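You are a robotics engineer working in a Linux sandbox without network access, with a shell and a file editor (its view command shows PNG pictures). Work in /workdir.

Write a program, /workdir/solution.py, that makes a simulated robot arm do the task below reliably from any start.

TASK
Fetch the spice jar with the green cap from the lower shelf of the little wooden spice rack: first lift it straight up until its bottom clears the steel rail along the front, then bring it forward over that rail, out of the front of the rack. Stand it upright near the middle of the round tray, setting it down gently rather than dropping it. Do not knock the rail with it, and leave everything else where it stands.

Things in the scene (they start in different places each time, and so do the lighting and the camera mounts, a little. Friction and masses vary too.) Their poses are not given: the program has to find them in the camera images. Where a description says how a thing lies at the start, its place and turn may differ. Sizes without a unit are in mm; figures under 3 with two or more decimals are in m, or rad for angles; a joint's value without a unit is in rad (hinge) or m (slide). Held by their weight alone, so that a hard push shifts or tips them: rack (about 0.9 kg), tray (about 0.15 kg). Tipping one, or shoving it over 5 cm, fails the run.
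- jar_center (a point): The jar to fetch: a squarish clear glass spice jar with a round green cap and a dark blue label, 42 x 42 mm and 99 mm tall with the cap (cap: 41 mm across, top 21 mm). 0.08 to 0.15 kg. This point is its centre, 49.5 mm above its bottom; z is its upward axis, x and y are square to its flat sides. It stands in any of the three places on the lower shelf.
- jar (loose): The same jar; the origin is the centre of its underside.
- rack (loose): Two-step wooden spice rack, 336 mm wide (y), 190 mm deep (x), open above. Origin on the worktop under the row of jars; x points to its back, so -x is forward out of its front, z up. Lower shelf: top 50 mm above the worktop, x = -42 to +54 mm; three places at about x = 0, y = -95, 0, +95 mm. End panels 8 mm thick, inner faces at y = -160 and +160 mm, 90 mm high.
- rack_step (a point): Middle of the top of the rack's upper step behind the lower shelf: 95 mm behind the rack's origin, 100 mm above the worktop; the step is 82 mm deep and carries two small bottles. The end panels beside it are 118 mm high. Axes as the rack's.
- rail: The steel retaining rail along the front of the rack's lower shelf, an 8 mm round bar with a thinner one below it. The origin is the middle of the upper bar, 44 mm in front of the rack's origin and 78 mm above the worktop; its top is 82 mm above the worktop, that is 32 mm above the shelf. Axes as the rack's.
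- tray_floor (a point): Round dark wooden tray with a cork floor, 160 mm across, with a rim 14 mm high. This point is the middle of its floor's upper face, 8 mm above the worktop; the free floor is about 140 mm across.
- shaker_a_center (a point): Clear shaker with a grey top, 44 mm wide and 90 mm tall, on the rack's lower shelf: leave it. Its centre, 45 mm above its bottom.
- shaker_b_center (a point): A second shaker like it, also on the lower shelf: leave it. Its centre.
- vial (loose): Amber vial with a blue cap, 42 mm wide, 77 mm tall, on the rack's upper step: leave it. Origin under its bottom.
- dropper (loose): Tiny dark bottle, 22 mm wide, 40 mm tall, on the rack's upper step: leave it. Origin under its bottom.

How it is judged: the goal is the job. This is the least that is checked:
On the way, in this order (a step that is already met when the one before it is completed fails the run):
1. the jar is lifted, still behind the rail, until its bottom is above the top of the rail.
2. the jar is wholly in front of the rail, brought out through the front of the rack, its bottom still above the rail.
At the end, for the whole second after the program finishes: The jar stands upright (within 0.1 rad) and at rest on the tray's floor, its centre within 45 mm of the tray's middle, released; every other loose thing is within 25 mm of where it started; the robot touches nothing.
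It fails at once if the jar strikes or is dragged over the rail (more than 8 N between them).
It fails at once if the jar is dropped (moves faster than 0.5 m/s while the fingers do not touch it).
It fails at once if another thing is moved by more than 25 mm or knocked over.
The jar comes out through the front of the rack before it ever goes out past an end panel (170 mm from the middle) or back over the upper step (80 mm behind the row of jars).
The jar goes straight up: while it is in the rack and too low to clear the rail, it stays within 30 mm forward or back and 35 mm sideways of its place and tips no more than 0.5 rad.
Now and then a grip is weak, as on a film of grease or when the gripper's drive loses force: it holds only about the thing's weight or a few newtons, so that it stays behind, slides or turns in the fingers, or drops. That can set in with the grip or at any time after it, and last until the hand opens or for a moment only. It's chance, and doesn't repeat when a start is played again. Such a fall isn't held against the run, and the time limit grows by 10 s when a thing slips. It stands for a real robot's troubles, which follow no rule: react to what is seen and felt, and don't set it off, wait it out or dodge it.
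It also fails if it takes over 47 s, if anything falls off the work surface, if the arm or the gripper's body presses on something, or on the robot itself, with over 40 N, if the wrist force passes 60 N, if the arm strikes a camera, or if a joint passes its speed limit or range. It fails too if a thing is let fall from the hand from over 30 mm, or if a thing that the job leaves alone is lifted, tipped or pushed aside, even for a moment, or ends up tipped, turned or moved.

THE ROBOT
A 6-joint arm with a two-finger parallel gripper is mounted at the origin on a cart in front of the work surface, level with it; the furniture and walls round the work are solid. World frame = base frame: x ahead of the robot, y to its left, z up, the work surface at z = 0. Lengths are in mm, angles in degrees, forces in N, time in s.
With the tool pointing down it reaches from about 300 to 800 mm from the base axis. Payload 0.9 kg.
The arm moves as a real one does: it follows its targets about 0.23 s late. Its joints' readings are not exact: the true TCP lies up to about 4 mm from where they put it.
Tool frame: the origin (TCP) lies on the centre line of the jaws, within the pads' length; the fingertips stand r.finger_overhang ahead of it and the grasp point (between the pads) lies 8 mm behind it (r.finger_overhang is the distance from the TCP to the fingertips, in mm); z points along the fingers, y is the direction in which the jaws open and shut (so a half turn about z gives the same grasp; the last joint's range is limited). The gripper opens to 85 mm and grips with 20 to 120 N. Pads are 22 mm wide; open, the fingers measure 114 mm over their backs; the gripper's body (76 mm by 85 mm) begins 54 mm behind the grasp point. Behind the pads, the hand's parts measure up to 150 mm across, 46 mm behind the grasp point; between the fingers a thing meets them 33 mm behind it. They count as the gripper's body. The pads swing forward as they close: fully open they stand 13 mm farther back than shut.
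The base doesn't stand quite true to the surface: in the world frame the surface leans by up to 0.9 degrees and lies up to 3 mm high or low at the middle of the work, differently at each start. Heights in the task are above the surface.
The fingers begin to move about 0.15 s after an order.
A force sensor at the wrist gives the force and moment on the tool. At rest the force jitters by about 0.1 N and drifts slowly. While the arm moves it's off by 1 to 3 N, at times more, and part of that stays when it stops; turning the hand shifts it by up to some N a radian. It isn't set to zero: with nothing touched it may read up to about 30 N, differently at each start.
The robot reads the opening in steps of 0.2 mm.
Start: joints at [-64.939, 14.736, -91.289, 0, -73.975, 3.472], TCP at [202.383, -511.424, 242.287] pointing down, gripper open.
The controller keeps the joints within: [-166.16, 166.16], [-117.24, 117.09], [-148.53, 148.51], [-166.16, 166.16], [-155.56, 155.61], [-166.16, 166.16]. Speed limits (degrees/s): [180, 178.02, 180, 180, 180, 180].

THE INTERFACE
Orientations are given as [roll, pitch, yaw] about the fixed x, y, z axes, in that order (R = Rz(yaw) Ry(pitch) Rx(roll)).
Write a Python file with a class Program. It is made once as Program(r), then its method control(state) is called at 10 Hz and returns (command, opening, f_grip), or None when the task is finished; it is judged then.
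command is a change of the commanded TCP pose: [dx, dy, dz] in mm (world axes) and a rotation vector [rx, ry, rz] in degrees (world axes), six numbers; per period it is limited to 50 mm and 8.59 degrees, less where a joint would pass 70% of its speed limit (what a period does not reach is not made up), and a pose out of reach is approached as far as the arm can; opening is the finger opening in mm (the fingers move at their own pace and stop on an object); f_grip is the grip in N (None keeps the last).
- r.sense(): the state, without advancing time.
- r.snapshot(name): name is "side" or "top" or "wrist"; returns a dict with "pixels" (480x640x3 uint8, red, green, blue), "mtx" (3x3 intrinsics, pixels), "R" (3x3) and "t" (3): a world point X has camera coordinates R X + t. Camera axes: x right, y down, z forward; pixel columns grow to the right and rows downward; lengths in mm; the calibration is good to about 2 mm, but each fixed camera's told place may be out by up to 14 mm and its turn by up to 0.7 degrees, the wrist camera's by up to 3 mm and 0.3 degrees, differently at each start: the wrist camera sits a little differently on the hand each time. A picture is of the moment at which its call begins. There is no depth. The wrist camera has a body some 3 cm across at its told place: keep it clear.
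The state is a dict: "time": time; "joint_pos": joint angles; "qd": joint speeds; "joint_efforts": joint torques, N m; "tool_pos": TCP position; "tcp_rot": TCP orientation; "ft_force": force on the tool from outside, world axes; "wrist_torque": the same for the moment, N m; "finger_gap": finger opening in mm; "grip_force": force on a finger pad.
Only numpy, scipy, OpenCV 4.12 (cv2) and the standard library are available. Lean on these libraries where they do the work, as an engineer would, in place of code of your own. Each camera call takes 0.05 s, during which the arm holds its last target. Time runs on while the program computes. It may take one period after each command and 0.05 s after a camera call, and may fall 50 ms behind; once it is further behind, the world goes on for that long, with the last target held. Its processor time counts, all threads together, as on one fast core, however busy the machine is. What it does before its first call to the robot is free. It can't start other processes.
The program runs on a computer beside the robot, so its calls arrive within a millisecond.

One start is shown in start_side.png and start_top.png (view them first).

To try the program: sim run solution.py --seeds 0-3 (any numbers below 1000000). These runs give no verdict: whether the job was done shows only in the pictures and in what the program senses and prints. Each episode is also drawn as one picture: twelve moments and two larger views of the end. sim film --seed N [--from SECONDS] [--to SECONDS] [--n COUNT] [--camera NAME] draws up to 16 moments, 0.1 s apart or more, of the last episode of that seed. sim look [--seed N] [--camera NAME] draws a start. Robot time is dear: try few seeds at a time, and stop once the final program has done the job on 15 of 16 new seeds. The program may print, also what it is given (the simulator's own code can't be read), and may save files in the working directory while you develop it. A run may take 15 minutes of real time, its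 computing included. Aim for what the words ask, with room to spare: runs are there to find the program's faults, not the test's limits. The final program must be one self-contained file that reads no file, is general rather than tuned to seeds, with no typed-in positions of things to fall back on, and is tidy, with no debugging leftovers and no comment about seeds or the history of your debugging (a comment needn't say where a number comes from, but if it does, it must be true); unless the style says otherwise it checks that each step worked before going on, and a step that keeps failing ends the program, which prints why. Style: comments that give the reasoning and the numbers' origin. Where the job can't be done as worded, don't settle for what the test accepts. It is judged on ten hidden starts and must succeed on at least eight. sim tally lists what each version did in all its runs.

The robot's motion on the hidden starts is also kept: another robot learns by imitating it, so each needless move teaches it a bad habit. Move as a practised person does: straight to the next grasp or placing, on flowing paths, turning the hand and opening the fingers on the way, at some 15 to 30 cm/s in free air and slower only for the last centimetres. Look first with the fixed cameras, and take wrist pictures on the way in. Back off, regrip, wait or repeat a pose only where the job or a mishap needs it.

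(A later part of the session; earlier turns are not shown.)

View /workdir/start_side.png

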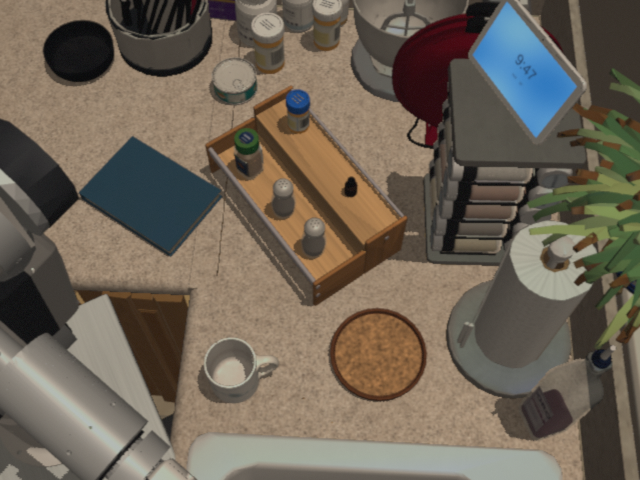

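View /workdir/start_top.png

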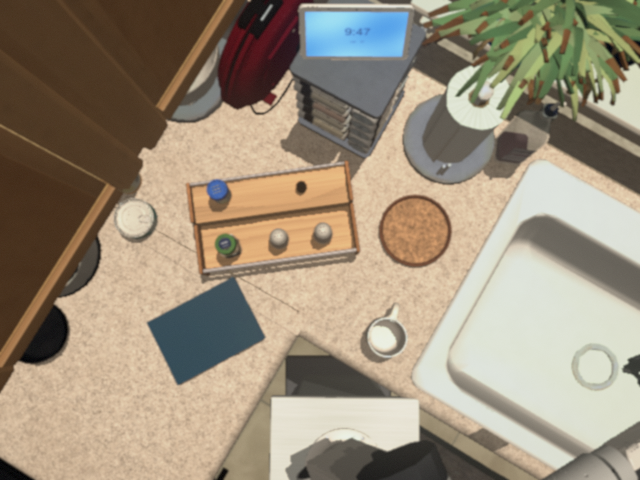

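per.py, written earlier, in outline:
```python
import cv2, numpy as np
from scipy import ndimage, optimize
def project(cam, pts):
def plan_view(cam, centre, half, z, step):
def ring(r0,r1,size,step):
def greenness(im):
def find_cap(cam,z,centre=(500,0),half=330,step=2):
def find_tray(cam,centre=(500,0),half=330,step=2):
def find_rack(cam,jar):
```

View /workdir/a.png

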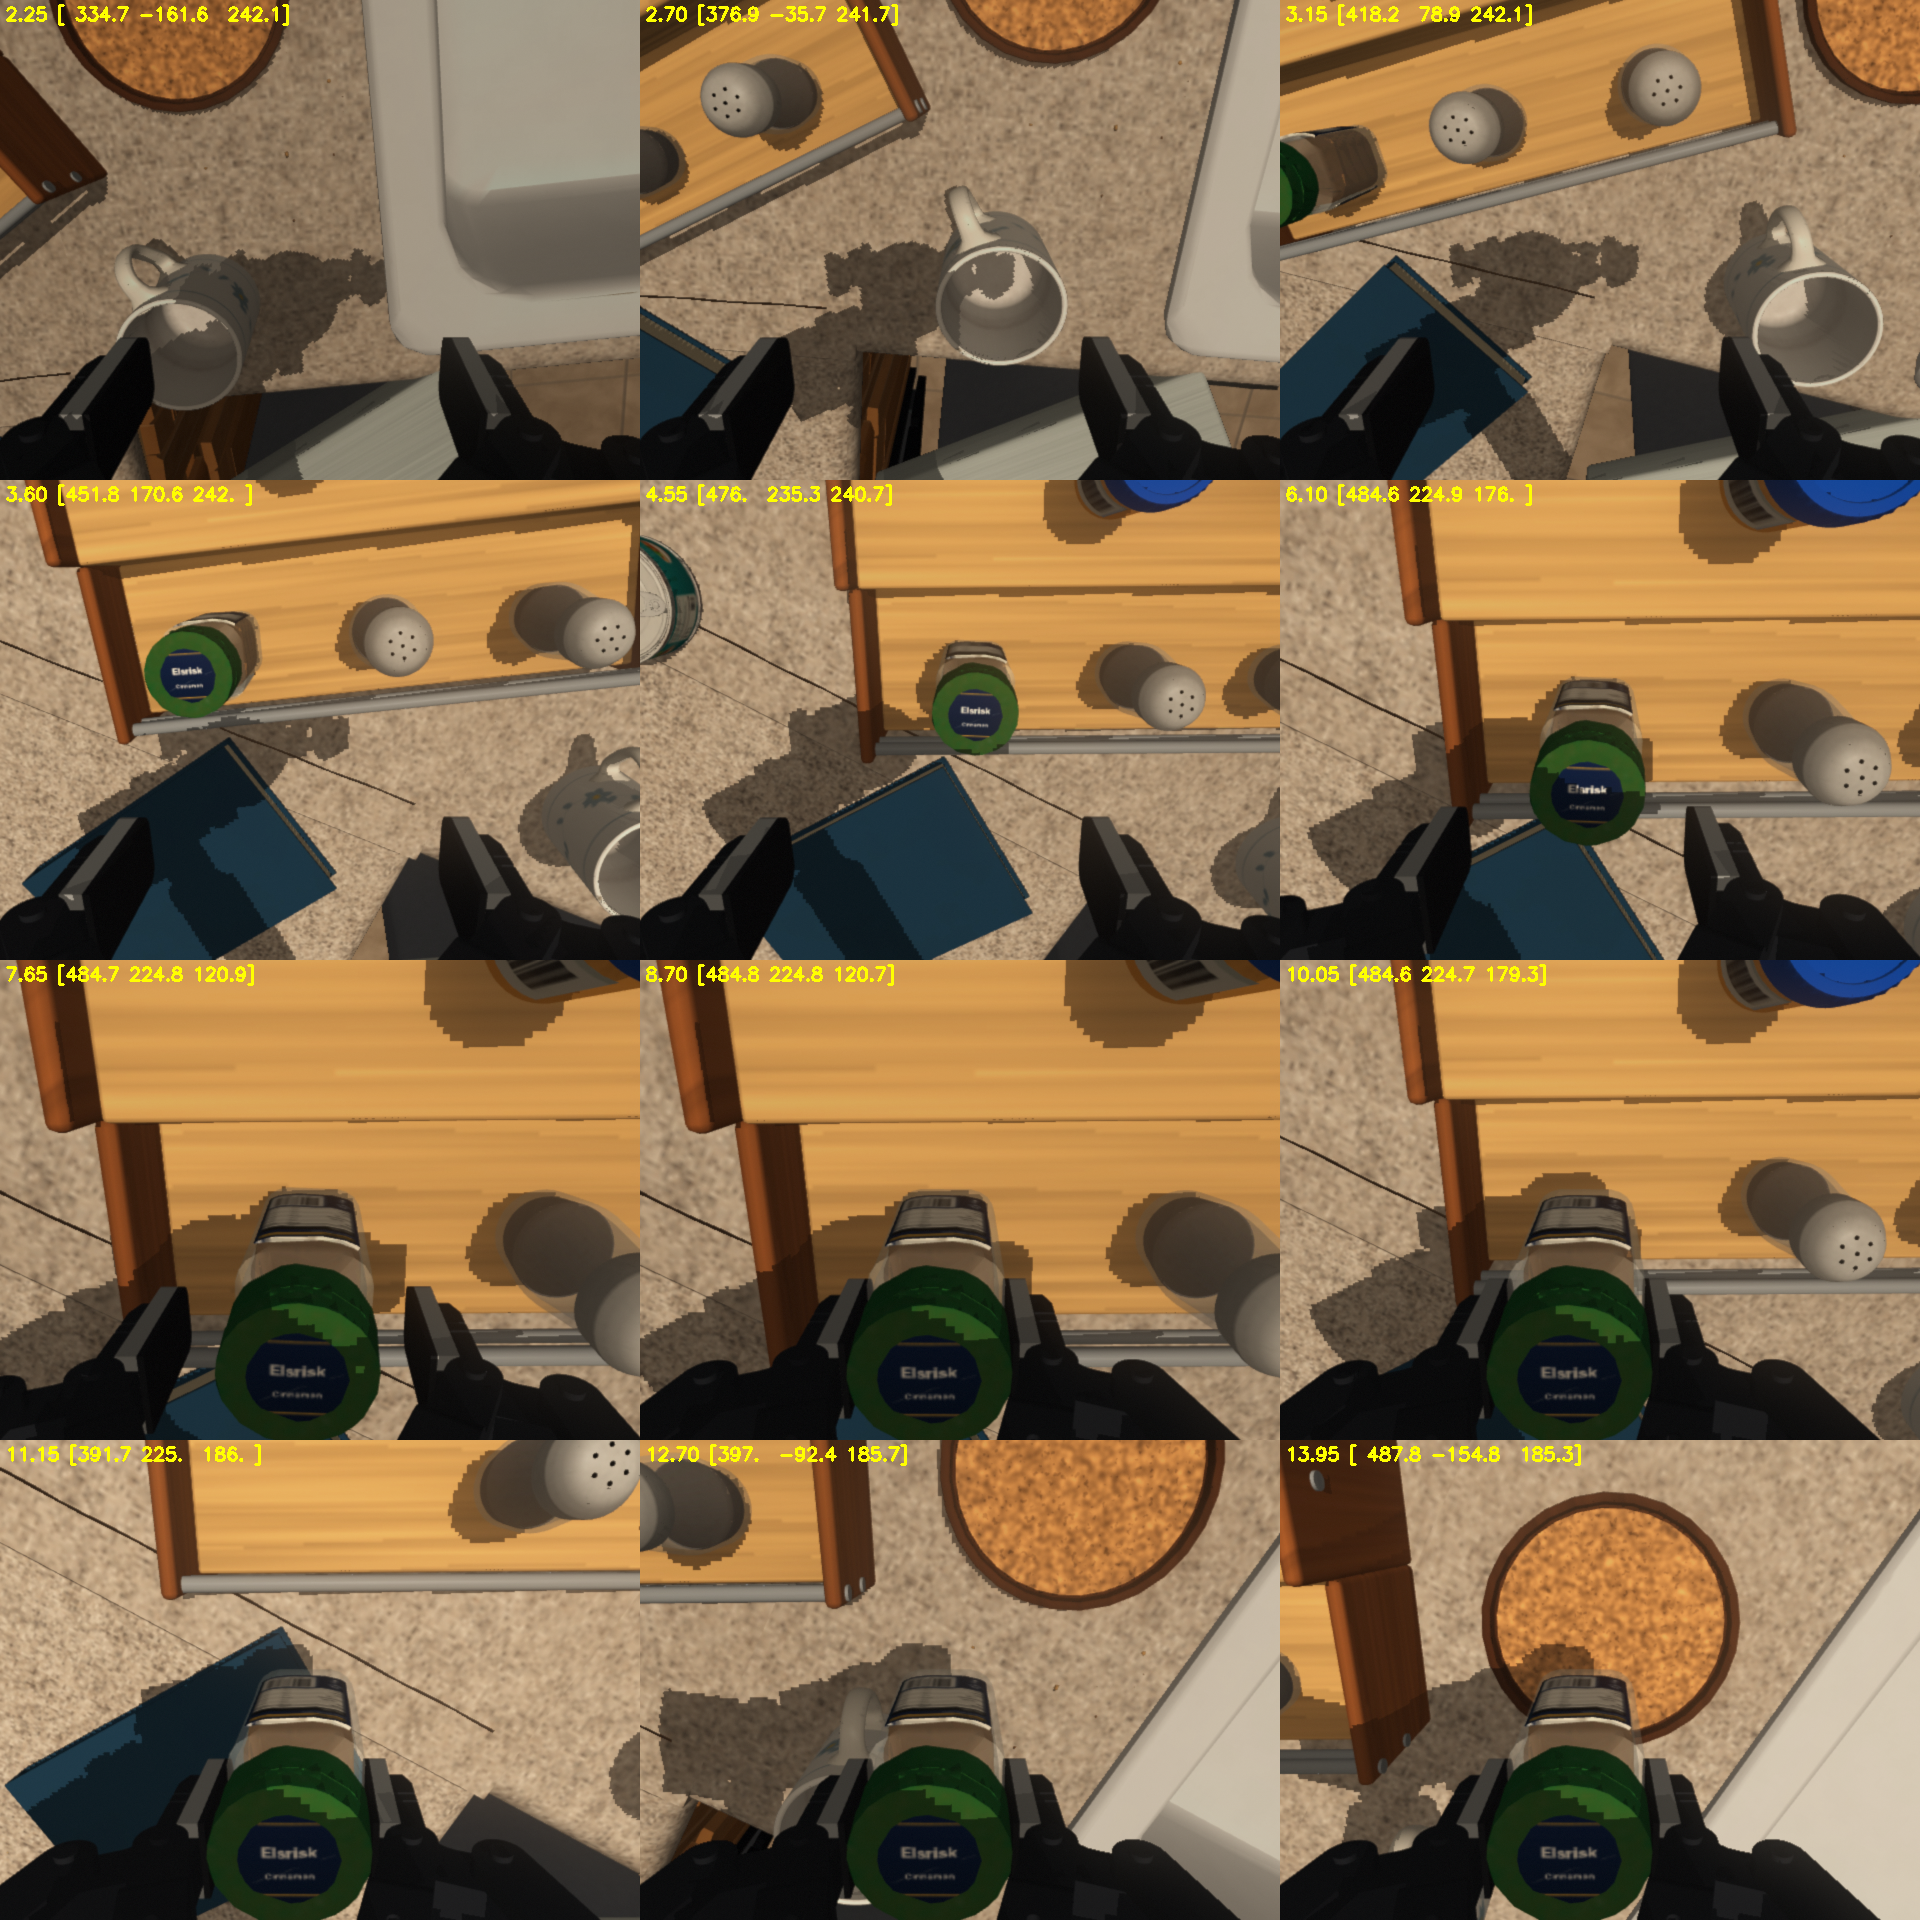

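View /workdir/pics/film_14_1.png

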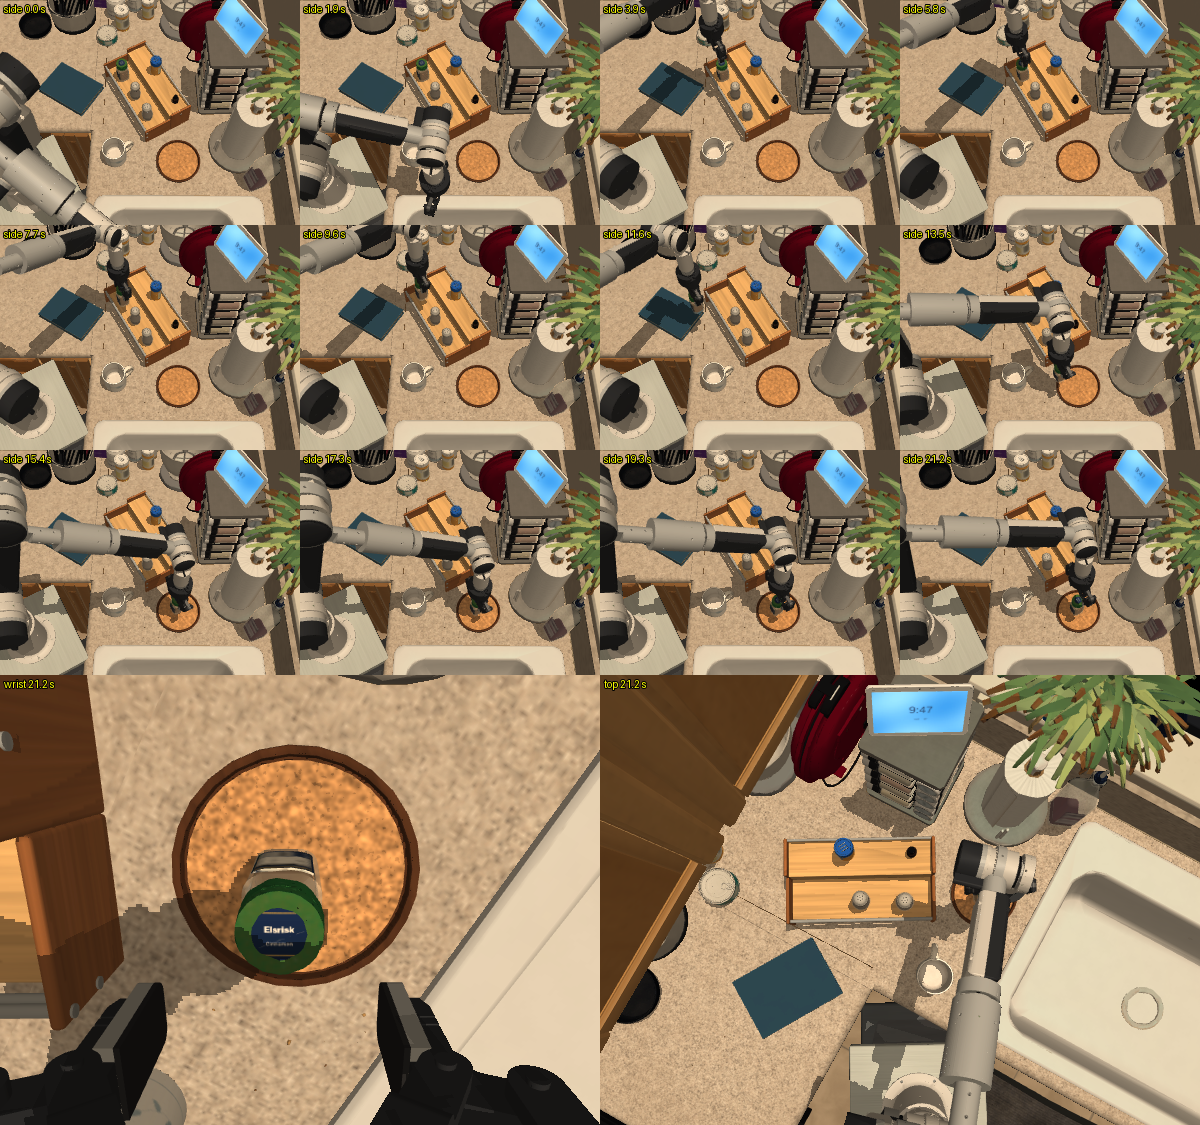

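```bash
cd /workdir; cat > lab.py <<'E'
import cv2, numpy as np, pickle, glob, time
from per import *
np.set_printoptions(precision=2,suppress=True,linewidth=200)
def label_outline(cam):
    light=np.log(cv2.GaussianBlur(cam["pixels"].astype(np.float32),(0,0),1.0)+12)
    blue=light[...,2]-light[...,1]
    green=light[...,1]-np.maximum(light[...,0],light[...,2])
    mask=cv2.morphologyEx((blue>0.1).astype(np.uint8),cv2.MORPH_CLOSE,np.ones((7,7),np.uint8))
    a=np.linspace(0,2*np.pi,48,endpoint=False); best=None
    for c in cv2.findContours(mask,cv2.RETR_EXTERNAL,cv2.CHAIN_APPROX_NONE)[0]:
        hull=cv2.convexHull(c)
        if not 400<cv2.contourArea(hull)<15000 or len(hull)<5: continue
        (u,v),(w,h),ang=cv2.fitEllipse(hull)
        t=np.radians(ang); Rm=np.array([[np.cos(t),-np.sin(t)],[np.sin(t),np.cos(t)]])
        sp=np.c_[w/2*np.cos(a),h/2*np.sin(a)]@Rm.T
        k=np.linspace(.75,1.35,41)
        uv=(np.array([u,v])+sp[:,None]*k[:,None]).astype(np.float32)
        share=(cv2.remap(green,uv,None,cv2.INTER_LINEAR)[:,-5]>0.08).mean()
        if share<.75: continue
        prof=cv2.remap(blue,uv,None,cv2.INTER_LINEAR)
        mid=(np.percentile(prof[:,4],70)+np.median(prof[:,-5]))/2
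        pts=[]
        for p,row in zip(prof,uv):
            i=np.flatnonzero((p[:-1]>mid)&(p[1:]<=mid))
            if len(i):
                i=i[-1]; pts.append(row[i]+(row[i+1]-row[i])*(p[i]-mid)/(p[i]-p[i+1]))
        return np.array(pts),share
    return None,0
if __name__=='__main__':
  log,pics=pickle.load(open(glob.glob('data/ex_*')[0],'rb'))
  rays=[]
  for c in pics:
    if c['name']!='wrist': continue
    t=time.process_time(); pts,sh=label_outline(c); t=time.process_time()-t
    if pts is None: continue
    eye=-c['R'].T@c['t']; d=np.c_[pts,np.ones(len(pts))]@np.linalg.inv(c['mtx']).T@c['R']
    z=149 if c['st']['time']<9 else c['st']['tool_pos'][2]+28.3 if c['st']['time']<18 else 107
    P=eye+d*((z-eye[2])/d[:,2:]); 
    s=optimize.least_squares(lambda p:np.linalg.norm(P[:,:2]-p[:2],axis=1)-p[2],[*P[:,:2].mean(0),12],loss='soft_l1',f_scale=.3)
    print(round(c['st']['time'],2),len(pts),sh,eye,s.x,s.fun.std().round(2),round(t,3))
E
python3 lab.py
```

```text
3.6 48 1.0 [529.78 155.05 374.19] [484.69 225.07  12.43] 0.54 0.005
4.55 48 1.0 [555.75 227.9  372.49] [484.42 224.51  12.48] 0.45 0.008
6.1 48 1.0 [564.35 217.54 307.78] [484.13 224.78  12.52] 0.5 0.005
7.65 48 1.0 [564.41 217.45 252.71] [483.78 224.94  12.66] 0.48 0.005
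8.7 48 1.0 [564.52 217.48 252.57] [483.57 227.03  12.66] 0.46 0.005
10.05 48 1.0 [564.38 217.41 311.09] [483.4  226.91  12.66] 0.46 0.005
11.15 48 1.0 [471.35 217.67 317.85] [390.43 227.2   12.65] 0.46 0.005
12.7 48 1.0 [476.69 -99.88 317.57] [395.79 -90.21  12.66] 0.46 0.005
13.95 48 1.0 [ 567.46 -162.11  317.1 ] [ 486.55 -152.62   12.65] 0.46 0.005
15.6 48 1.0 [ 578.45 -166.59  225.17] [ 497.52 -157.09   12.66] 0.46 0.005
17.65 48 1.0 [ 578.56 -166.59  210.62] [ 497.64 -157.08   12.68] 0.45 0.005
18.5 48 0.9583333333333334 [ 578.45 -166.59  208.22] [ 497.61 -156.74   12.7 ] 0.45 0.006
19.85 48 1.0 [ 578.39 -166.57  300.41] [ 497.81 -157.04   12.52] 0.55 0.005
```

```bash
cd /workdir; cat > t.py <<'E'
from lab import *
log,pics=pickle.load(open(glob.glob('data/ex_*')[0],'rb'))
W=[c for c in pics if c['name']=='wrist']
out=[]
for c in W[7:11]:
    im=plan_view(c,(484.2,225),30,149,.125)[::-1,::-1].transpose(1,0,2)
    out.append(np.clip(im*2,0,255).astype(np.uint8)[...,::-1])
    pts,_=label_outline(c)
    eye=-c['R'].T@c['t']; d=np.c_[pts,np.ones(len(pts))]@np.linalg.inv(c['mtx']).T@c['R']
    P=eye+d*((149-eye[2])/d[:,2:]); print(cv2.fitEllipse(P[:,:2].astype(np.float32)))
cv2.imwrite('a.png',np.hstack(out))
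E
python3 t.py
```

View /workdir/a.png

```text
((484.83917236328125, 225.04592895507812), (24.237991333007812, 25.12909507751465), 169.7629852294922)
((484.5408935546875, 224.48416137695312), (24.44551658630371, 25.18983268737793), 168.46022033691406)
((484.2080993652344, 224.7248992919922), (24.53890609741211, 25.268659591674805), 165.8452911376953)
((483.88446044921875, 224.90023803710938), (24.909404754638672, 25.49188804626465), 156.5567169189453)
```

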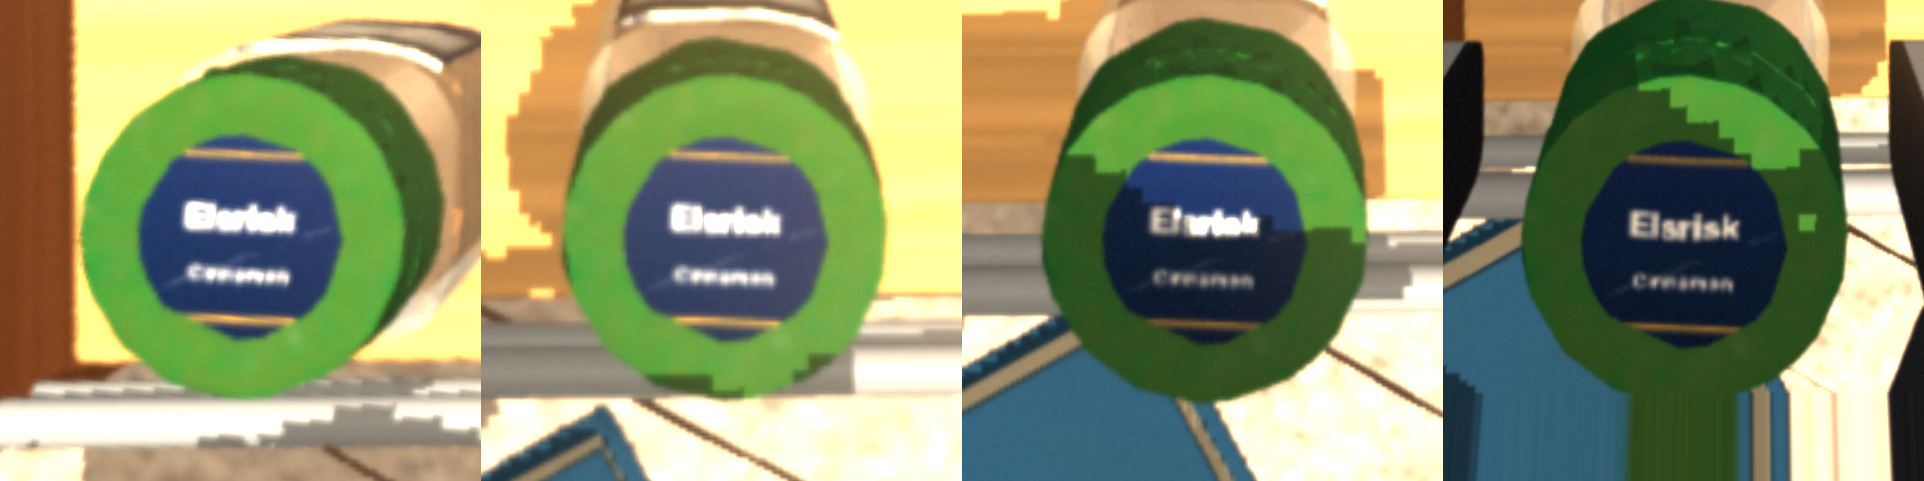

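```bash
cd /workdir; cat > solution.py <<'E'
"""Fetch the green-capped spice jar from its rack and stand it on the tray.

The fixed cameras give a first fix of jar, rack and tray. The wrist camera then
follows the round blue sticker on the jar's cap: on the way in it gives the grasp,
and during the carry it shows whether the jar stays put in the fingers.
Lengths are in mm, angles in degrees, forces in N, times in s.
"""
import cv2
import numpy as np
from scipy.optimize import least_squares
from scipy.spatial.transform import Rotation

cv2.setNumThreads(1)

# Sizes from the task.
JAR_HEIGHT = 99.0
SHELF_Z = 50.0
RAIL_X, RAIL_TOP = -44.0, 82.0
RACK_HALF_WIDTH = 168.0
PLACES_Y = (-95.0, 0.0, 95.0)
TRAY_FLOOR_Z = 8.0
PERIOD = 0.1

# Sizes measured in wrist pictures.
STICKER_RADIUS = 12.4
CORK_RADIUS = 71.0

GRASP_DEPTH = 29.0
OPENING = 66.0
GRIP, HARD_GRIP = 50.0, 100.0
CARRY_Z = RAIL_TOP + 30.0
OUT_X = -115.0
FREE_SPEED, CARRY_SPEED, NEAR_SPEED, TOUCH_SPEED = 280.0, 230.0, 150.0, 12.0
TURN_SPEED = 60.0
LOOK_HEIGHT = 80.0
SLIP = 3.0
TOUCH_FORCE = 3.5
ATTEMPTS = 4

UP = np.array([0.0, 0.0, 1.0])


class Failure(Exception):
    """A step that cannot be made to work; it ends the program."""


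def turn_z(yaw):
    return Rotation.from_euler("z", yaw, degrees=True)


def pointing_down(yaw):
    return Rotation.from_euler("xyz", [180.0, 0.0, yaw], degrees=True)


def wrap(angle, period):
    return (angle + period / 2) % period - period / 2


def at_height(point, z):
    return np.array([point[0], point[1], z])


# ---------------------------------------------------------------- pictures

def eye(cam):
    return -cam["R"].T @ cam["t"]


def project(cam, points):
    p = (points @ cam["R"].T + cam["t"]) @ cam["mtx"].T
    return (p[..., :2] / p[..., 2:]).astype(np.float32)


def rays(cam, pixels):
    return np.c_[pixels, np.ones(len(pixels))] @ np.linalg.inv(cam["mtx"]).T @ cam["R"]


def on_plane(cam, pixels, z):
    d = rays(cam, pixels)
    return eye(cam) + d * (z - eye(cam)[2]) / d[:, 2:]


def log_light(pixels):
    return np.log(pixels.astype(np.float32) + 12.0)


def greenness(light):
    return light[..., 1] - np.maximum(light[..., 0], light[..., 2])


def plan_view(cam, centre, half, step):
    """The picture as seen from straight above on the level plane through centre; columns are x, rows y."""
    size = int(2 * half / step) + 1
    to_world = np.array([[step, 0, centre[0] - half], [0, step, centre[1] - half], [0, 0, centre[2]], [0, 0, 1]])
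    homography = cam["mtx"] @ np.c_[cam["R"], cam["t"]] @ to_world
    return cv2.warpPerspective(cam["pixels"], homography, (size, size),
                               flags=cv2.INTER_LINEAR | cv2.WARP_INVERSE_MAP, borderMode=cv2.BORDER_REPLICATE)


class ReachMap:
    """Plan view of the zone ahead of the robot in which the arm can work."""
    CENTRE, HALF, STEP = np.array([500.0, 0.0]), 330.0, 2.0

    def __init__(self, cam, z):
        self.z = z
        self.light = log_light(plan_view(cam, at_height(self.CENTRE, z), self.HALF, self.STEP))

    def ring_mean(self, image, inner, outer):
        axis = np.arange(-(outer // self.STEP), outer // self.STEP + 1) * self.STEP
        radius = np.hypot(*np.meshgrid(axis, axis))
        kernel = ((radius >= inner) & (radius <= outer)).astype(np.float32)
        return cv2.filter2D(image, -1, kernel / kernel.sum())

    def peak(self, score):
        _, value, _, cell = cv2.minMaxLoc(score)
        return at_height(self.CENTRE - self.HALF + self.STEP * np.array(cell), self.z), value


def find_cap(cam, z):
    """A green ring of the cap's size with nothing green round it. Returns its place and contrast."""
    view = ReachMap(cam, z)
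    green = np.clip(greenness(view.light), 0.0, 0.4)
    return view.peak(view.ring_mean(green, 12, 19) - view.ring_mean(green, 26, 38))


def find_tray(cam):
    """A ring of the rim's size, darker than both the cork inside and the worktop outside."""
    view = ReachMap(cam, TRAY_FLOOR_Z)
    grey = view.light[..., 1]
    beside = np.minimum(view.ring_mean(grey, 62, 68), view.ring_mean(grey, 83, 88))
    return view.peak(beside - view.ring_mean(grey, 73, 78))


def find_rack(cam, cap):
    """Fit the rack's rails and panel tops to the picture's lines, the jar standing near one of its places.

    Returns the cap's place in the rack's frame and the rack's yaw.
    """
    edges = [((x, -160, z), (x, 160, z)) for x, z in ((RAIL_X, 80), (54, 100), (138, 110))]
    for y in (-164, 164):
        edges += [((RAIL_X, y, 90), (54, y, 90)), ((54, y, 118), (138, y, 118))]
    model = np.vstack([np.linspace(a, b, int(np.linalg.norm(np.subtract(a, b)) / 12)) for a, b in edges])
    light = log_light(cam["pixels"])
    lines = np.linalg.norm(cv2.GaussianBlur(light, (0, 0), 1.2) - cv2.GaussianBlur(light, (0, 0), 3.5), axis=2)
    lines = cv2.GaussianBlur(np.minimum(lines, 0.25), (0, 0), 1.2)

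    def best(xs, ys, yaws):
        poses = np.stack(np.meshgrid(xs, ys, yaws), -1).reshape(-1, 3)
        cos, sin = np.cos(np.radians(poses[:, 2:])), np.sin(np.radians(poses[:, 2:]))
        x, y = model[:, 0] - poses[:, :1], model[:, 1] - poses[:, 1:2]
        world = np.stack([cap[0] + cos * x - sin * y, cap[1] + sin * x + cos * y,
                          np.broadcast_to(model[:, 2], x.shape)], -1)
        return poses[cv2.remap(lines, project(cam, world), None, cv2.INTER_LINEAR).mean(1).argmax()]

    coarse, fine = np.arange(-10, 11, 5), np.arange(-4, 5)
    x, y, yaw = best(coarse, np.add.outer(PLACES_Y, coarse).ravel(), np.arange(-50, 51, 2))
    x, y, yaw = best(x + fine, y + fine, yaw + fine / 2)
    return np.array([x, y, cap[2]]), yaw


def fit_disc(cam, outline, radius, z):
    """Centre of the level disc of known radius with this outline, and each outline point's misfit.

    The disc's size in the picture gives its distance, so z is only a first guess.
    """
    points = on_plane(cam, outline, z)[:, :2]
    middle = (points.min(0) + points.max(0)) / 2
    fit = least_squares(lambda p: np.linalg.norm(points - p[:2], axis=1) - p[2],
                        [*middle, np.median(np.linalg.norm(points - middle, axis=1))], loss="cauchy", f_scale=0.5)
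    return eye(cam) + (at_height(fit.x, z) - eye(cam)) * radius / fit.x[2], np.abs(fit.fun)


def sticker_outline(cam):
    """Edge pixels of the blue patch that is ringed with green, or None."""
    light = log_light(cv2.GaussianBlur(cam["pixels"], (0, 0), 1.0))
    green = greenness(light)
    blue = (light[..., 2] - light[..., 1] > 0.1).astype(np.uint8)
    blue = cv2.morphologyEx(blue, cv2.MORPH_CLOSE, np.ones((7, 7), np.uint8))
    angles = np.linspace(0, 2 * np.pi, 48, endpoint=False)
    for contour in cv2.findContours(blue, cv2.RETR_EXTERNAL, cv2.CHAIN_APPROX_NONE)[0]:
        hull = cv2.convexHull(contour)
        if len(hull) < 5 or not 300 < cv2.contourArea(hull) < 15000:
            continue
        centre, (width, height), slant = cv2.fitEllipse(hull)
        spokes = np.c_[width * np.cos(angles), height * np.sin(angles)] / 2 @ turn_z(slant).as_matrix()[:2, :2].T
        samples = (centre + spokes[:, None] * np.linspace(0.7, 1.35, 44)[:, None]).astype(np.float32)
        profiles = cv2.remap(green, samples, None, cv2.INTER_LINEAR)
        if np.mean(profiles[:, -1] > 0.08) < 0.75:
            continue
        level = (np.median(profiles[:, 0]) + np.median(profiles[:, -1])) / 2
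        outline = []
        for profile, row in zip(profiles, samples):
            for i in np.flatnonzero((profile[:-1] < level) & (profile[1:] >= level))[-1:]:
                outline.append(row[i] + (row[i + 1] - row[i]) * (level - profile[i]) / (profile[i + 1] - profile[i]))
        if len(outline) >= 36:
            return np.array(outline)
    return None


class Cap:
    """The top of the cap in a wrist picture: its centre, its outward normal and the jar's yaw (modulo 90)."""

    def __init__(self, cam, outline):
        level_centre, _ = fit_disc(cam, outline, STICKER_RADIUS, eye(cam)[2] - 150.0)
        d = rays(cam, outline)

        def normal(p):
            return np.array([p[3], p[4], 1.0]) / np.linalg.norm([p[3], p[4], 1.0])

        def misfit(p):
            hits = eye(cam) + d * ((p[:3] - eye(cam)) @ normal(p) / (d @ normal(p)))[:, None]
            return np.r_[np.linalg.norm(hits - p[:3], axis=1) - STICKER_RADIUS, 0.5 * p[3:]]

        fit = least_squares(misfit, [*level_centre, 0, 0], method="lm")
        self.centre, self.free_centre, self.normal = level_centre, fit.x[:3], normal(fit.x)
        self.tilt = np.degrees(np.arccos(self.normal[2]))
        # The sticker's print runs square to the jar's sides, so its edges vote for the yaw.
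        red = cv2.GaussianBlur(log_light(plan_view(cam, self.centre, 12.0, 0.25))[..., 0], (0, 0), 3.0)
        slope = cv2.Sobel(red, -1, 1, 0) + 1j * cv2.Sobel(red, -1, 0, 1)
        inside = np.hypot(*(np.indices(red.shape) - 48)) < 44
        self.yaw = wrap(np.degrees(np.angle(np.sum(slope[inside] ** 2))) / 2, 90.0)


def see_cap(cam):
    outline = sticker_outline(cam)
    return None if outline is None else Cap(cam, outline)


def see_tray(cam, guess):
    """Middle of the tray's floor from the edge of the cork in a wrist picture; None if too little of it shows."""
    angles = np.linspace(0, 2 * np.pi, 90, endpoint=False)
    spokes = np.c_[np.cos(angles), np.sin(angles), np.zeros(len(angles))]
    samples = project(cam, guess + spokes[:, None] * np.arange(54, 88, 0.25)[:, None])
    light = cv2.remap(log_light(cam["pixels"]), samples, None, cv2.INTER_LINEAR, borderValue=(np.nan,) * 3)
    red = cv2.blur(np.nan_to_num(light[..., 0]), (5, 1))
    fall = red[:, :-8] - red[:, 8:]
    rows, edge = np.arange(len(angles)), fall.argmax(1)
    cork = light[rows, edge, 0] - light[rows, edge, 2] > 0.35
    good = cork & (fall.max(1) > 0.3) & np.isfinite(light).all((1, 2))
    if good.sum() < 45:
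        return None
    centre, misfit = fit_disc(cam, samples[rows, edge + 4][good], CORK_RADIUS, guess[2])
    return centre if np.sum(misfit < 1.0) >= 45 and np.linalg.norm(centre - guess) < 20 else None


# ---------------------------------------------------------------- motion

class Motion:
    """The commanded pose as a sum of smooth strokes. Strokes that overlap in time round off their corner."""

    def __init__(self, pos, rot):
        self.pos, self.rot = np.array(pos), rot
        self.clock = 0.0
        self.halt()

    def halt(self):
        self.strokes, self.goal, self.goal_rot, self.end = [], self.pos.copy(), self.rot, self.clock

    def go(self, goal, rot=None, speed=FREE_SPEED, ramp=0.5, overlap=np.inf):
        """Add a stroke to goal that starts overlap seconds before the queued ones end, by default now."""
        rot = self.goal_rot if rot is None else rot
        change = np.r_[goal - self.goal, (rot * self.goal_rot.inv()).as_rotvec(degrees=True)]
        cruise = max(np.linalg.norm(change[:3]) / speed, np.linalg.norm(change[3:]) / TURN_SPEED, ramp / 2)
        start = max(self.clock, self.end - overlap)
        self.strokes.append((start, cruise, ramp, change))
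        self.goal, self.goal_rot, self.end = np.array(goal), rot, max(self.end, start + cruise + ramp)

    def time_left(self):
        return self.end - self.clock

    def step(self, dt):
        command = self.travelled(self.clock + dt) - self.travelled(self.clock)
        self.clock += dt
        self.pos = self.pos + command[:3]
        self.rot = Rotation.from_rotvec(command[3:], degrees=True) * self.rot
        return command

    def travelled(self, time):
        def ramped(t, ramp):
            """Way covered at a unit speed that sets in along a smoothstep."""
            u = np.clip(t / ramp, 0.0, 1.0)
            return ramp * (u ** 3 - u ** 4 / 2) + max(t - ramp, 0.0)

        return sum((change * (ramped(time - start, ramp) - ramped(time - start - cruise, ramp)) / cruise
                    for start, cruise, ramp, change in self.strokes), np.zeros(6))


# ---------------------------------------------------------------- the job

class Program:
    def __init__(self, r):
        self.r = r
        self.state = r.sense()
        self.motion = Motion(self.tcp, self.hand)
        self.opening, self.grip = self.state["finger_gap"], GRIP
        self.looked = False
        self.job = self.run()

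    def control(self, state):
        self.state, self.looked = state, False
        try:
            next(self.job)
        except StopIteration:
            return None
        except Failure as failure:
            print("Stopped:", failure)
            return None
        # A picture holds the arm for half a period; making that up keeps the speed even.
        return self.motion.step(PERIOD * (1.5 if self.looked else 1.0)), self.opening, self.grip

    @property
    def tcp(self):
        return np.array(self.state["tool_pos"])

    @property
    def hand(self):
        return Rotation.from_euler("xyz", self.state["tcp_rot"], degrees=True)

    def look(self):
        self.looked = True
        return self.r.snapshot("wrist")

    def in_rack_frame(self, point):
        return turn_z(-self.rack_yaw).apply(point - self.rack)

    def from_rack_frame(self, x, y, z):
        return self.rack + turn_z(self.rack_yaw).apply([x, y, z])

    def in_rack(self, point):
        x, y, _ = self.in_rack_frame(point)
        return x > RAIL_X and abs(y) < RACK_HALF_WIDTH

    def settled(self, within=1.5):
        return self.motion.time_left() <= 0 and np.linalg.norm(self.tcp - self.motion.goal) < within

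    def arrive(self, within=1.5):
        while not self.settled(within):
            if self.motion.time_left() < -1.5:
                raise Failure("the arm does not reach its target")
            yield

    def run(self):
        self.survey()
        yield from self.fly_in()
        for _ in range(ATTEMPTS):
            yield from self.descend()
            if (yield from self.close()) and (yield from self.lift()):
                yield from self.carry()
            yield from self.let_go()
            yield from self.find_again()
            if np.linalg.norm((self.cap - self.tray)[:2]) < 25:
                return
            self.motion.go(self.cap + 30 * UP, self.grasp_rot(), NEAR_SPEED)
        raise Failure(f"the jar is still not on the tray after {ATTEMPTS} grasps")

    def survey(self):
        """First fix of jar, rack and tray from the fixed cameras."""
        top, side = self.r.snapshot("top"), self.r.snapshot("side")
        self.cap, cap_contrast = find_cap(top, SHELF_Z + JAR_HEIGHT)
        self.tray, tray_contrast = find_tray(top)
        if cap_contrast < 0.06 or tray_contrast < 0.2:
            raise Failure("the top camera does not show both the jar and the tray")
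        place, self.rack_yaw = find_rack(top, self.cap)
        self.rack = self.cap - turn_z(self.rack_yaw).apply(place)
        self.jar_yaw = self.rack_yaw
        # The two cameras' mounting errors are independent, so the mean of their fixes is the better one.
        disagreement = find_tray(side)[0] - self.tray
        if np.linalg.norm(disagreement) < 60:
            self.shift_scene(disagreement / 2)

    def shift_scene(self, shift):
        self.cap, self.rack, self.tray = self.cap + shift, self.rack + shift, self.tray + shift

    def grasp_rot(self):
        """Pads square to the jar's sides, and of those turns the one with the jaws most nearly along the shelf."""
        return pointing_down(self.rack_yaw + wrap(self.jar_yaw - self.rack_yaw, 90.0))

    def fly_in(self):
        """Swing over to the jar until the wrist camera has it, and correct the whole scene by that sight."""
        self.motion.go(self.cap + LOOK_HEIGHT * UP, self.grasp_rot(), ramp=0.6)
        self.opening = OPENING
        while self.motion.time_left() > -1.5:
            if np.linalg.norm((self.tcp - self.cap)[:2]) < 135:
                cap = see_cap(self.look())
                if cap is not None and np.linalg.norm(cap.centre - self.cap) < 50:
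                    self.shift_scene(cap.centre - self.cap)
                    self.jar_yaw = cap.yaw
                    self.motion.go(self.cap + LOOK_HEIGHT * UP, self.grasp_rot(), NEAR_SPEED, ramp=0.35)
                    return
            yield
        raise Failure("the wrist camera does not find the jar's cap")

    def descend(self):
        """Lower the open fingers round the jar, steering by wrist pictures until they reach the cap."""
        self.motion.go(self.cap - GRASP_DEPTH * UP, self.grasp_rot(), NEAR_SPEED, ramp=0.45, overlap=0.35)
        yield
        while self.tcp[2] > self.cap[2] + 25:
            cap = see_cap(self.look())
            if cap is not None and np.linalg.norm(cap.centre - self.cap) < 15:
                self.cap, self.jar_yaw = cap.centre, cap.yaw
                self.motion.go(self.cap - GRASP_DEPTH * UP, self.grasp_rot(), NEAR_SPEED, ramp=0.3)
            yield
        yield from self.arrive(within=6.0)

    def close(self):
        """Grip the jar and note how it sits in the hand. False if the fingers did not meet it."""
        self.opening, self.grip = 0.0, GRIP
        gap = np.inf
        for _ in range(15):
            yield
            if self.state["finger_gap"] < OPENING - 8 and gap - self.state["finger_gap"] < 0.5:
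                break
            if self.state["grip_force"] > 0.8 * GRIP:
                break
            gap = self.state["finger_gap"]
        cap = see_cap(self.look())
        if cap is None or not 36 < self.state["finger_gap"] < 50:
            return False
        self.cap = cap.centre
        self.held_at = self.first_held_at = cap.centre - self.tcp
        return True

    def holding(self, cam):
        """Update where the cap sits in the hand. False if the jar has left the fingers."""
        cap = see_cap(cam)
        if cap is not None:
            self.held_at = cap.centre - self.tcp
        return self.state["finger_gap"] > 30 and self.held_at[2] > -self.r.finger_overhang

    def slid(self):
        return self.first_held_at[2] - self.held_at[2]

    def tcp_for(self, bottom):
        """Where the TCP has to be for the held jar's bottom to be at this point."""
        return bottom + JAR_HEIGHT * UP - self.held_at

    def lift(self):
        """Raise the jar straight up. If it slides, stand it back on its place and return False."""
        start = self.motion.goal
        rest = self.cap - JAR_HEIGHT * UP
        self.motion.go(at_height(start, self.tcp_for(self.rack + CARRY_Z * UP)[2]), speed=NEAR_SPEED, ramp=0.35)
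        while True:
            yield
            if not self.holding(self.look()):
                return False
            if self.slid() > SLIP:
                self.motion.halt()
                yield from self.set_down(rest)
                return False
            if self.motion.time_left() < 0.15 and self.tcp[2] > start[2] + 20:
                return True

    def carry(self):
        """Bring the jar out over the rail, round the rack's corner and down onto the tray."""
        x, y, _ = self.in_rack_frame(self.cap)
        side = np.sign(self.in_rack_frame(self.tray)[1])
        route = [self.from_rack_frame(OUT_X, y, CARRY_Z)] if self.in_rack(self.cap) else []
        if side * y < RACK_HALF_WIDTH:
            route.append(self.from_rack_frame(OUT_X, side * RACK_HALF_WIDTH, CARRY_Z))
        route.append(at_height(self.tray, self.rack[2] + CARRY_Z))
        for point in route:
            self.motion.go(self.tcp_for(point), speed=CARRY_SPEED, ramp=0.45, overlap=0.45)
        made_up = 0.0
        while self.motion.time_left() > 0.3:
            yield
            cam = self.look()
            if not self.holding(cam):
                return
            if self.slid() > made_up + SLIP:
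                self.grip = HARD_GRIP
                self.motion.go(self.motion.goal + (self.slid() - made_up) * UP, ramp=0.2)
                made_up = self.slid()
            self.refine_tray(cam)
        yield from self.set_down(None)

    def refine_tray(self, cam):
        if np.linalg.norm((self.tcp - self.tray)[:2]) < 100:
            seen = see_tray(cam, self.tray)
            if seen is not None:
                self.tray = seen

    def set_down(self, spot):
        """Lower the jar onto the spot, by default the tray's middle, until the wrist feels it stand."""
        def target():
            return self.tcp_for(self.tray if spot is None else spot)

        forces = [self.state["ft_force"][2]]
        self.motion.go(target() + 5 * UP, speed=NEAR_SPEED, ramp=0.45, overlap=0.35)
        while self.motion.time_left() > 0.15:
            yield
            cam = self.look()
            if not self.holding(cam):
                return
            if spot is None:
                self.refine_tray(cam)
            forces.append(self.state["ft_force"][2])
            if self.motion.time_left() > 0.45:
                self.motion.go(target() + 5 * UP, speed=NEAR_SPEED, ramp=0.25)
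        self.motion.go(target() - 8 * UP, speed=TOUCH_SPEED, ramp=0.1)
        while self.motion.time_left() > -0.4:
            yield
            forces.append(self.state["ft_force"][2])
            if forces[-1] - np.median(forces[-8:-1]) > TOUCH_FORCE:
                self.motion.halt()
                self.motion.go(at_height(self.motion.pos, self.tcp[2] - 0.5), ramp=0.05)
                return

    def let_go(self):
        """Open the fingers and draw them up clear of the cap."""
        self.opening = OPENING
        if self.motion.time_left() > 0.15:
            self.motion.halt()
        for _ in range(10):
            yield
            if self.state["finger_gap"] > 44:
                break
        self.motion.go(self.motion.goal + 65 * UP, speed=NEAR_SPEED, ramp=0.35)
        yield from self.arrive(within=10.0)

    def find_again(self):
        """See where the jar stands now."""
        cap = see_cap(self.look())
        if cap is None or cap.tilt > 15:
            raise Failure("the jar is not standing in view")
        self.cap, self.jar_yaw = cap.centre, cap.yaw
        return
        yield
E
cat > devtail.py <<'E'


import pickle as _pk, zlib as _z, os as _os
_P=Program
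class _R:
    def __init__(s,r): s._r=r; s.pics=[]; s.finger_overhang=r.finger_overhang; s.sense=r.sense
    def snapshot(s,n):
        st=s._r.sense(); c=s._r.snapshot(n); s.pics.append(dict(c,st=st,name=n)); return c
class Program(_P):
    def __init__(s,r):
        s.log=[]; s.phase=None; super().__init__(_R(r)); s.ev=[]
    def control(s,st):
        try: c=super().control(st)
        except Exception:
            import traceback; print(traceback.format_exc()); c=None
        g=s.job; names=[]
        while g is not None and getattr(g,'gi_frame',None): names.append(g.gi_code.co_name); g=g.gi_yieldfrom
        ph=names[1] if len(names)>1 else 'end'
        if 'set_down' in names: ph='set_down'
        if ph!=s.phase: s.ev.append(f"{ph}@{st['time']:.1f}"); s.phase=ph
        s.log.append(dict(st,cmd=s.motion.pos.copy(),phase=ph,held=getattr(s,'held_at',None),tray=s.tray.copy() if hasattr(s,'tray') else None,cap=getattr(s,'cap',None)))
        if c is None:
            name='/workdir/data/r_%s_%s.pkl'%('%04x'%(_z.crc32(np.round(s.r.pics[0]['t'],1).tobytes())&0xffff),_os.urandom(2).hex())
            print(' '.join(s.ev))
            print('place',s.in_rack_frame(s.log[1]['cap']).round(0),'yaw',s.rack_yaw,'end off',(s.cap-s.tray).round(1),'maxslid',round(max([getattr(s,'first_held_at',UP)[2]-l['held'][2] for l in s.log if l['held'] is not None]+[0]),1),name[9:])
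            _pk.dump((s.log,s.r.pics),open(name,'wb'))
        return c
E
cat > dev.sh <<'E'
cat solution.py devtail.py > dev.py; sim run dev.py --seeds $1
E
cat > lg.py <<'E'
import pickle,sys,numpy as np
np.set_printoptions(precision=1,suppress=True,linewidth=220)
log,pics=pickle.load(open(sys.argv[1],'rb'))
a,b=(float(sys.argv[2]),float(sys.argv[3])) if len(sys.argv)>2 else (0,99)
for p,s in zip([log[0]]+log,log):
    if a<=s['time']<=b: print(f"{s['time']:.2f} {s['phase'][:7]:7}",s['cmd'],s['tool_pos'],'v%3.0f'%(np.linalg.norm(s['tool_pos']-p['tool_pos'])/max(s['time']-p['time'],.01)),'y%.1f'%s['tcp_rot'][2],s['ft_force'],round(s['finger_gap'],1),round(s['grip_force']),'held',s['held'],'cap',s['cap'],'tray',s['tray'])
E
sh dev.sh 2-5
```

```text
seed 2: ran (12.82 s, 0.07 s of it while the program computed)
  peaks (forces smoothed over 0.04 s; joint_speed as a share of its limit): {'wrist_N': 13.78, 'joint_speed': 0.23}
  printed:
    fly_in@0.0 descend@3.1 close@4.5 lift@4.9 carry@5.5 set_down@8.4 let_go@10.4 end@11.5
    place [ 18.  87. 155.] yaw 1.0 end off [-0.4 -1.  96.3] maxslid 0.3 data/r_5417_463b.pkl
seed 3: ran (11.52 s, 0.07 s of it while the program computed)
  peaks (forces smoothed over 0.04 s; joint_speed as a share of its limit): {'wrist_N': 21.73, 'joint_speed': 0.21}
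  printed:
    fly_in@0.0 descend@2.5 close@4.0 lift@4.4 carry@5.2 set_down@7.0 let_go@9.1 end@10.2
    place [   1. -107.  152.] yaw 11.5 end off [-0.5 -0.6 95.6] maxslid 0.3 data/r_fab7_c8bb.pkl
seed 4: ran (13.07 s, 0.07 s of it while the program computed)
  peaks (forces smoothed over 0.04 s; joint_speed as a share of its limit): {'wrist_N': 18.26, 'joint_speed': 0.24}
  printed:
    fly_in@0.0 descend@3.2 close@4.7 lift@5.1 carry@5.8 set_down@8.5 let_go@10.6 end@11.7
    place [  1.  84. 151.] yaw 0.0 end off [-0.7  0.1 95.2] maxslid 0.2 data/r_8d22_b601.pkl
seed 5: ran (11.82 s, 0.07 s of it while the program computed)
  peaks (forces smoothed over 0.04 s; joint_speed as a share of its limit): {'wrist_N': 14.38, 'joint_speed': 0.22}
  printed:
    fly_in@0.0 descend@2.6 close@4.0 lift@4.4 carry@5.2 set_down@7.3 let_go@9.4 end@10.5
    place [ -1. -96. 154.] yaw 4.5 end off [-1.3 -1.8 94.5] maxslid 7.1 data/r_118f_0058.pkl
seed 2 drawn, picture: /workdir/pics/film_18_2.png
seed 3 drawn, picture: /workdir/pics/film_18_3.png
seed 4 drawn, picture: /workdir/pics/film_18_4.png
seed 5 drawn, picture: /workdir/pics/film_18_5.png
4 run
```

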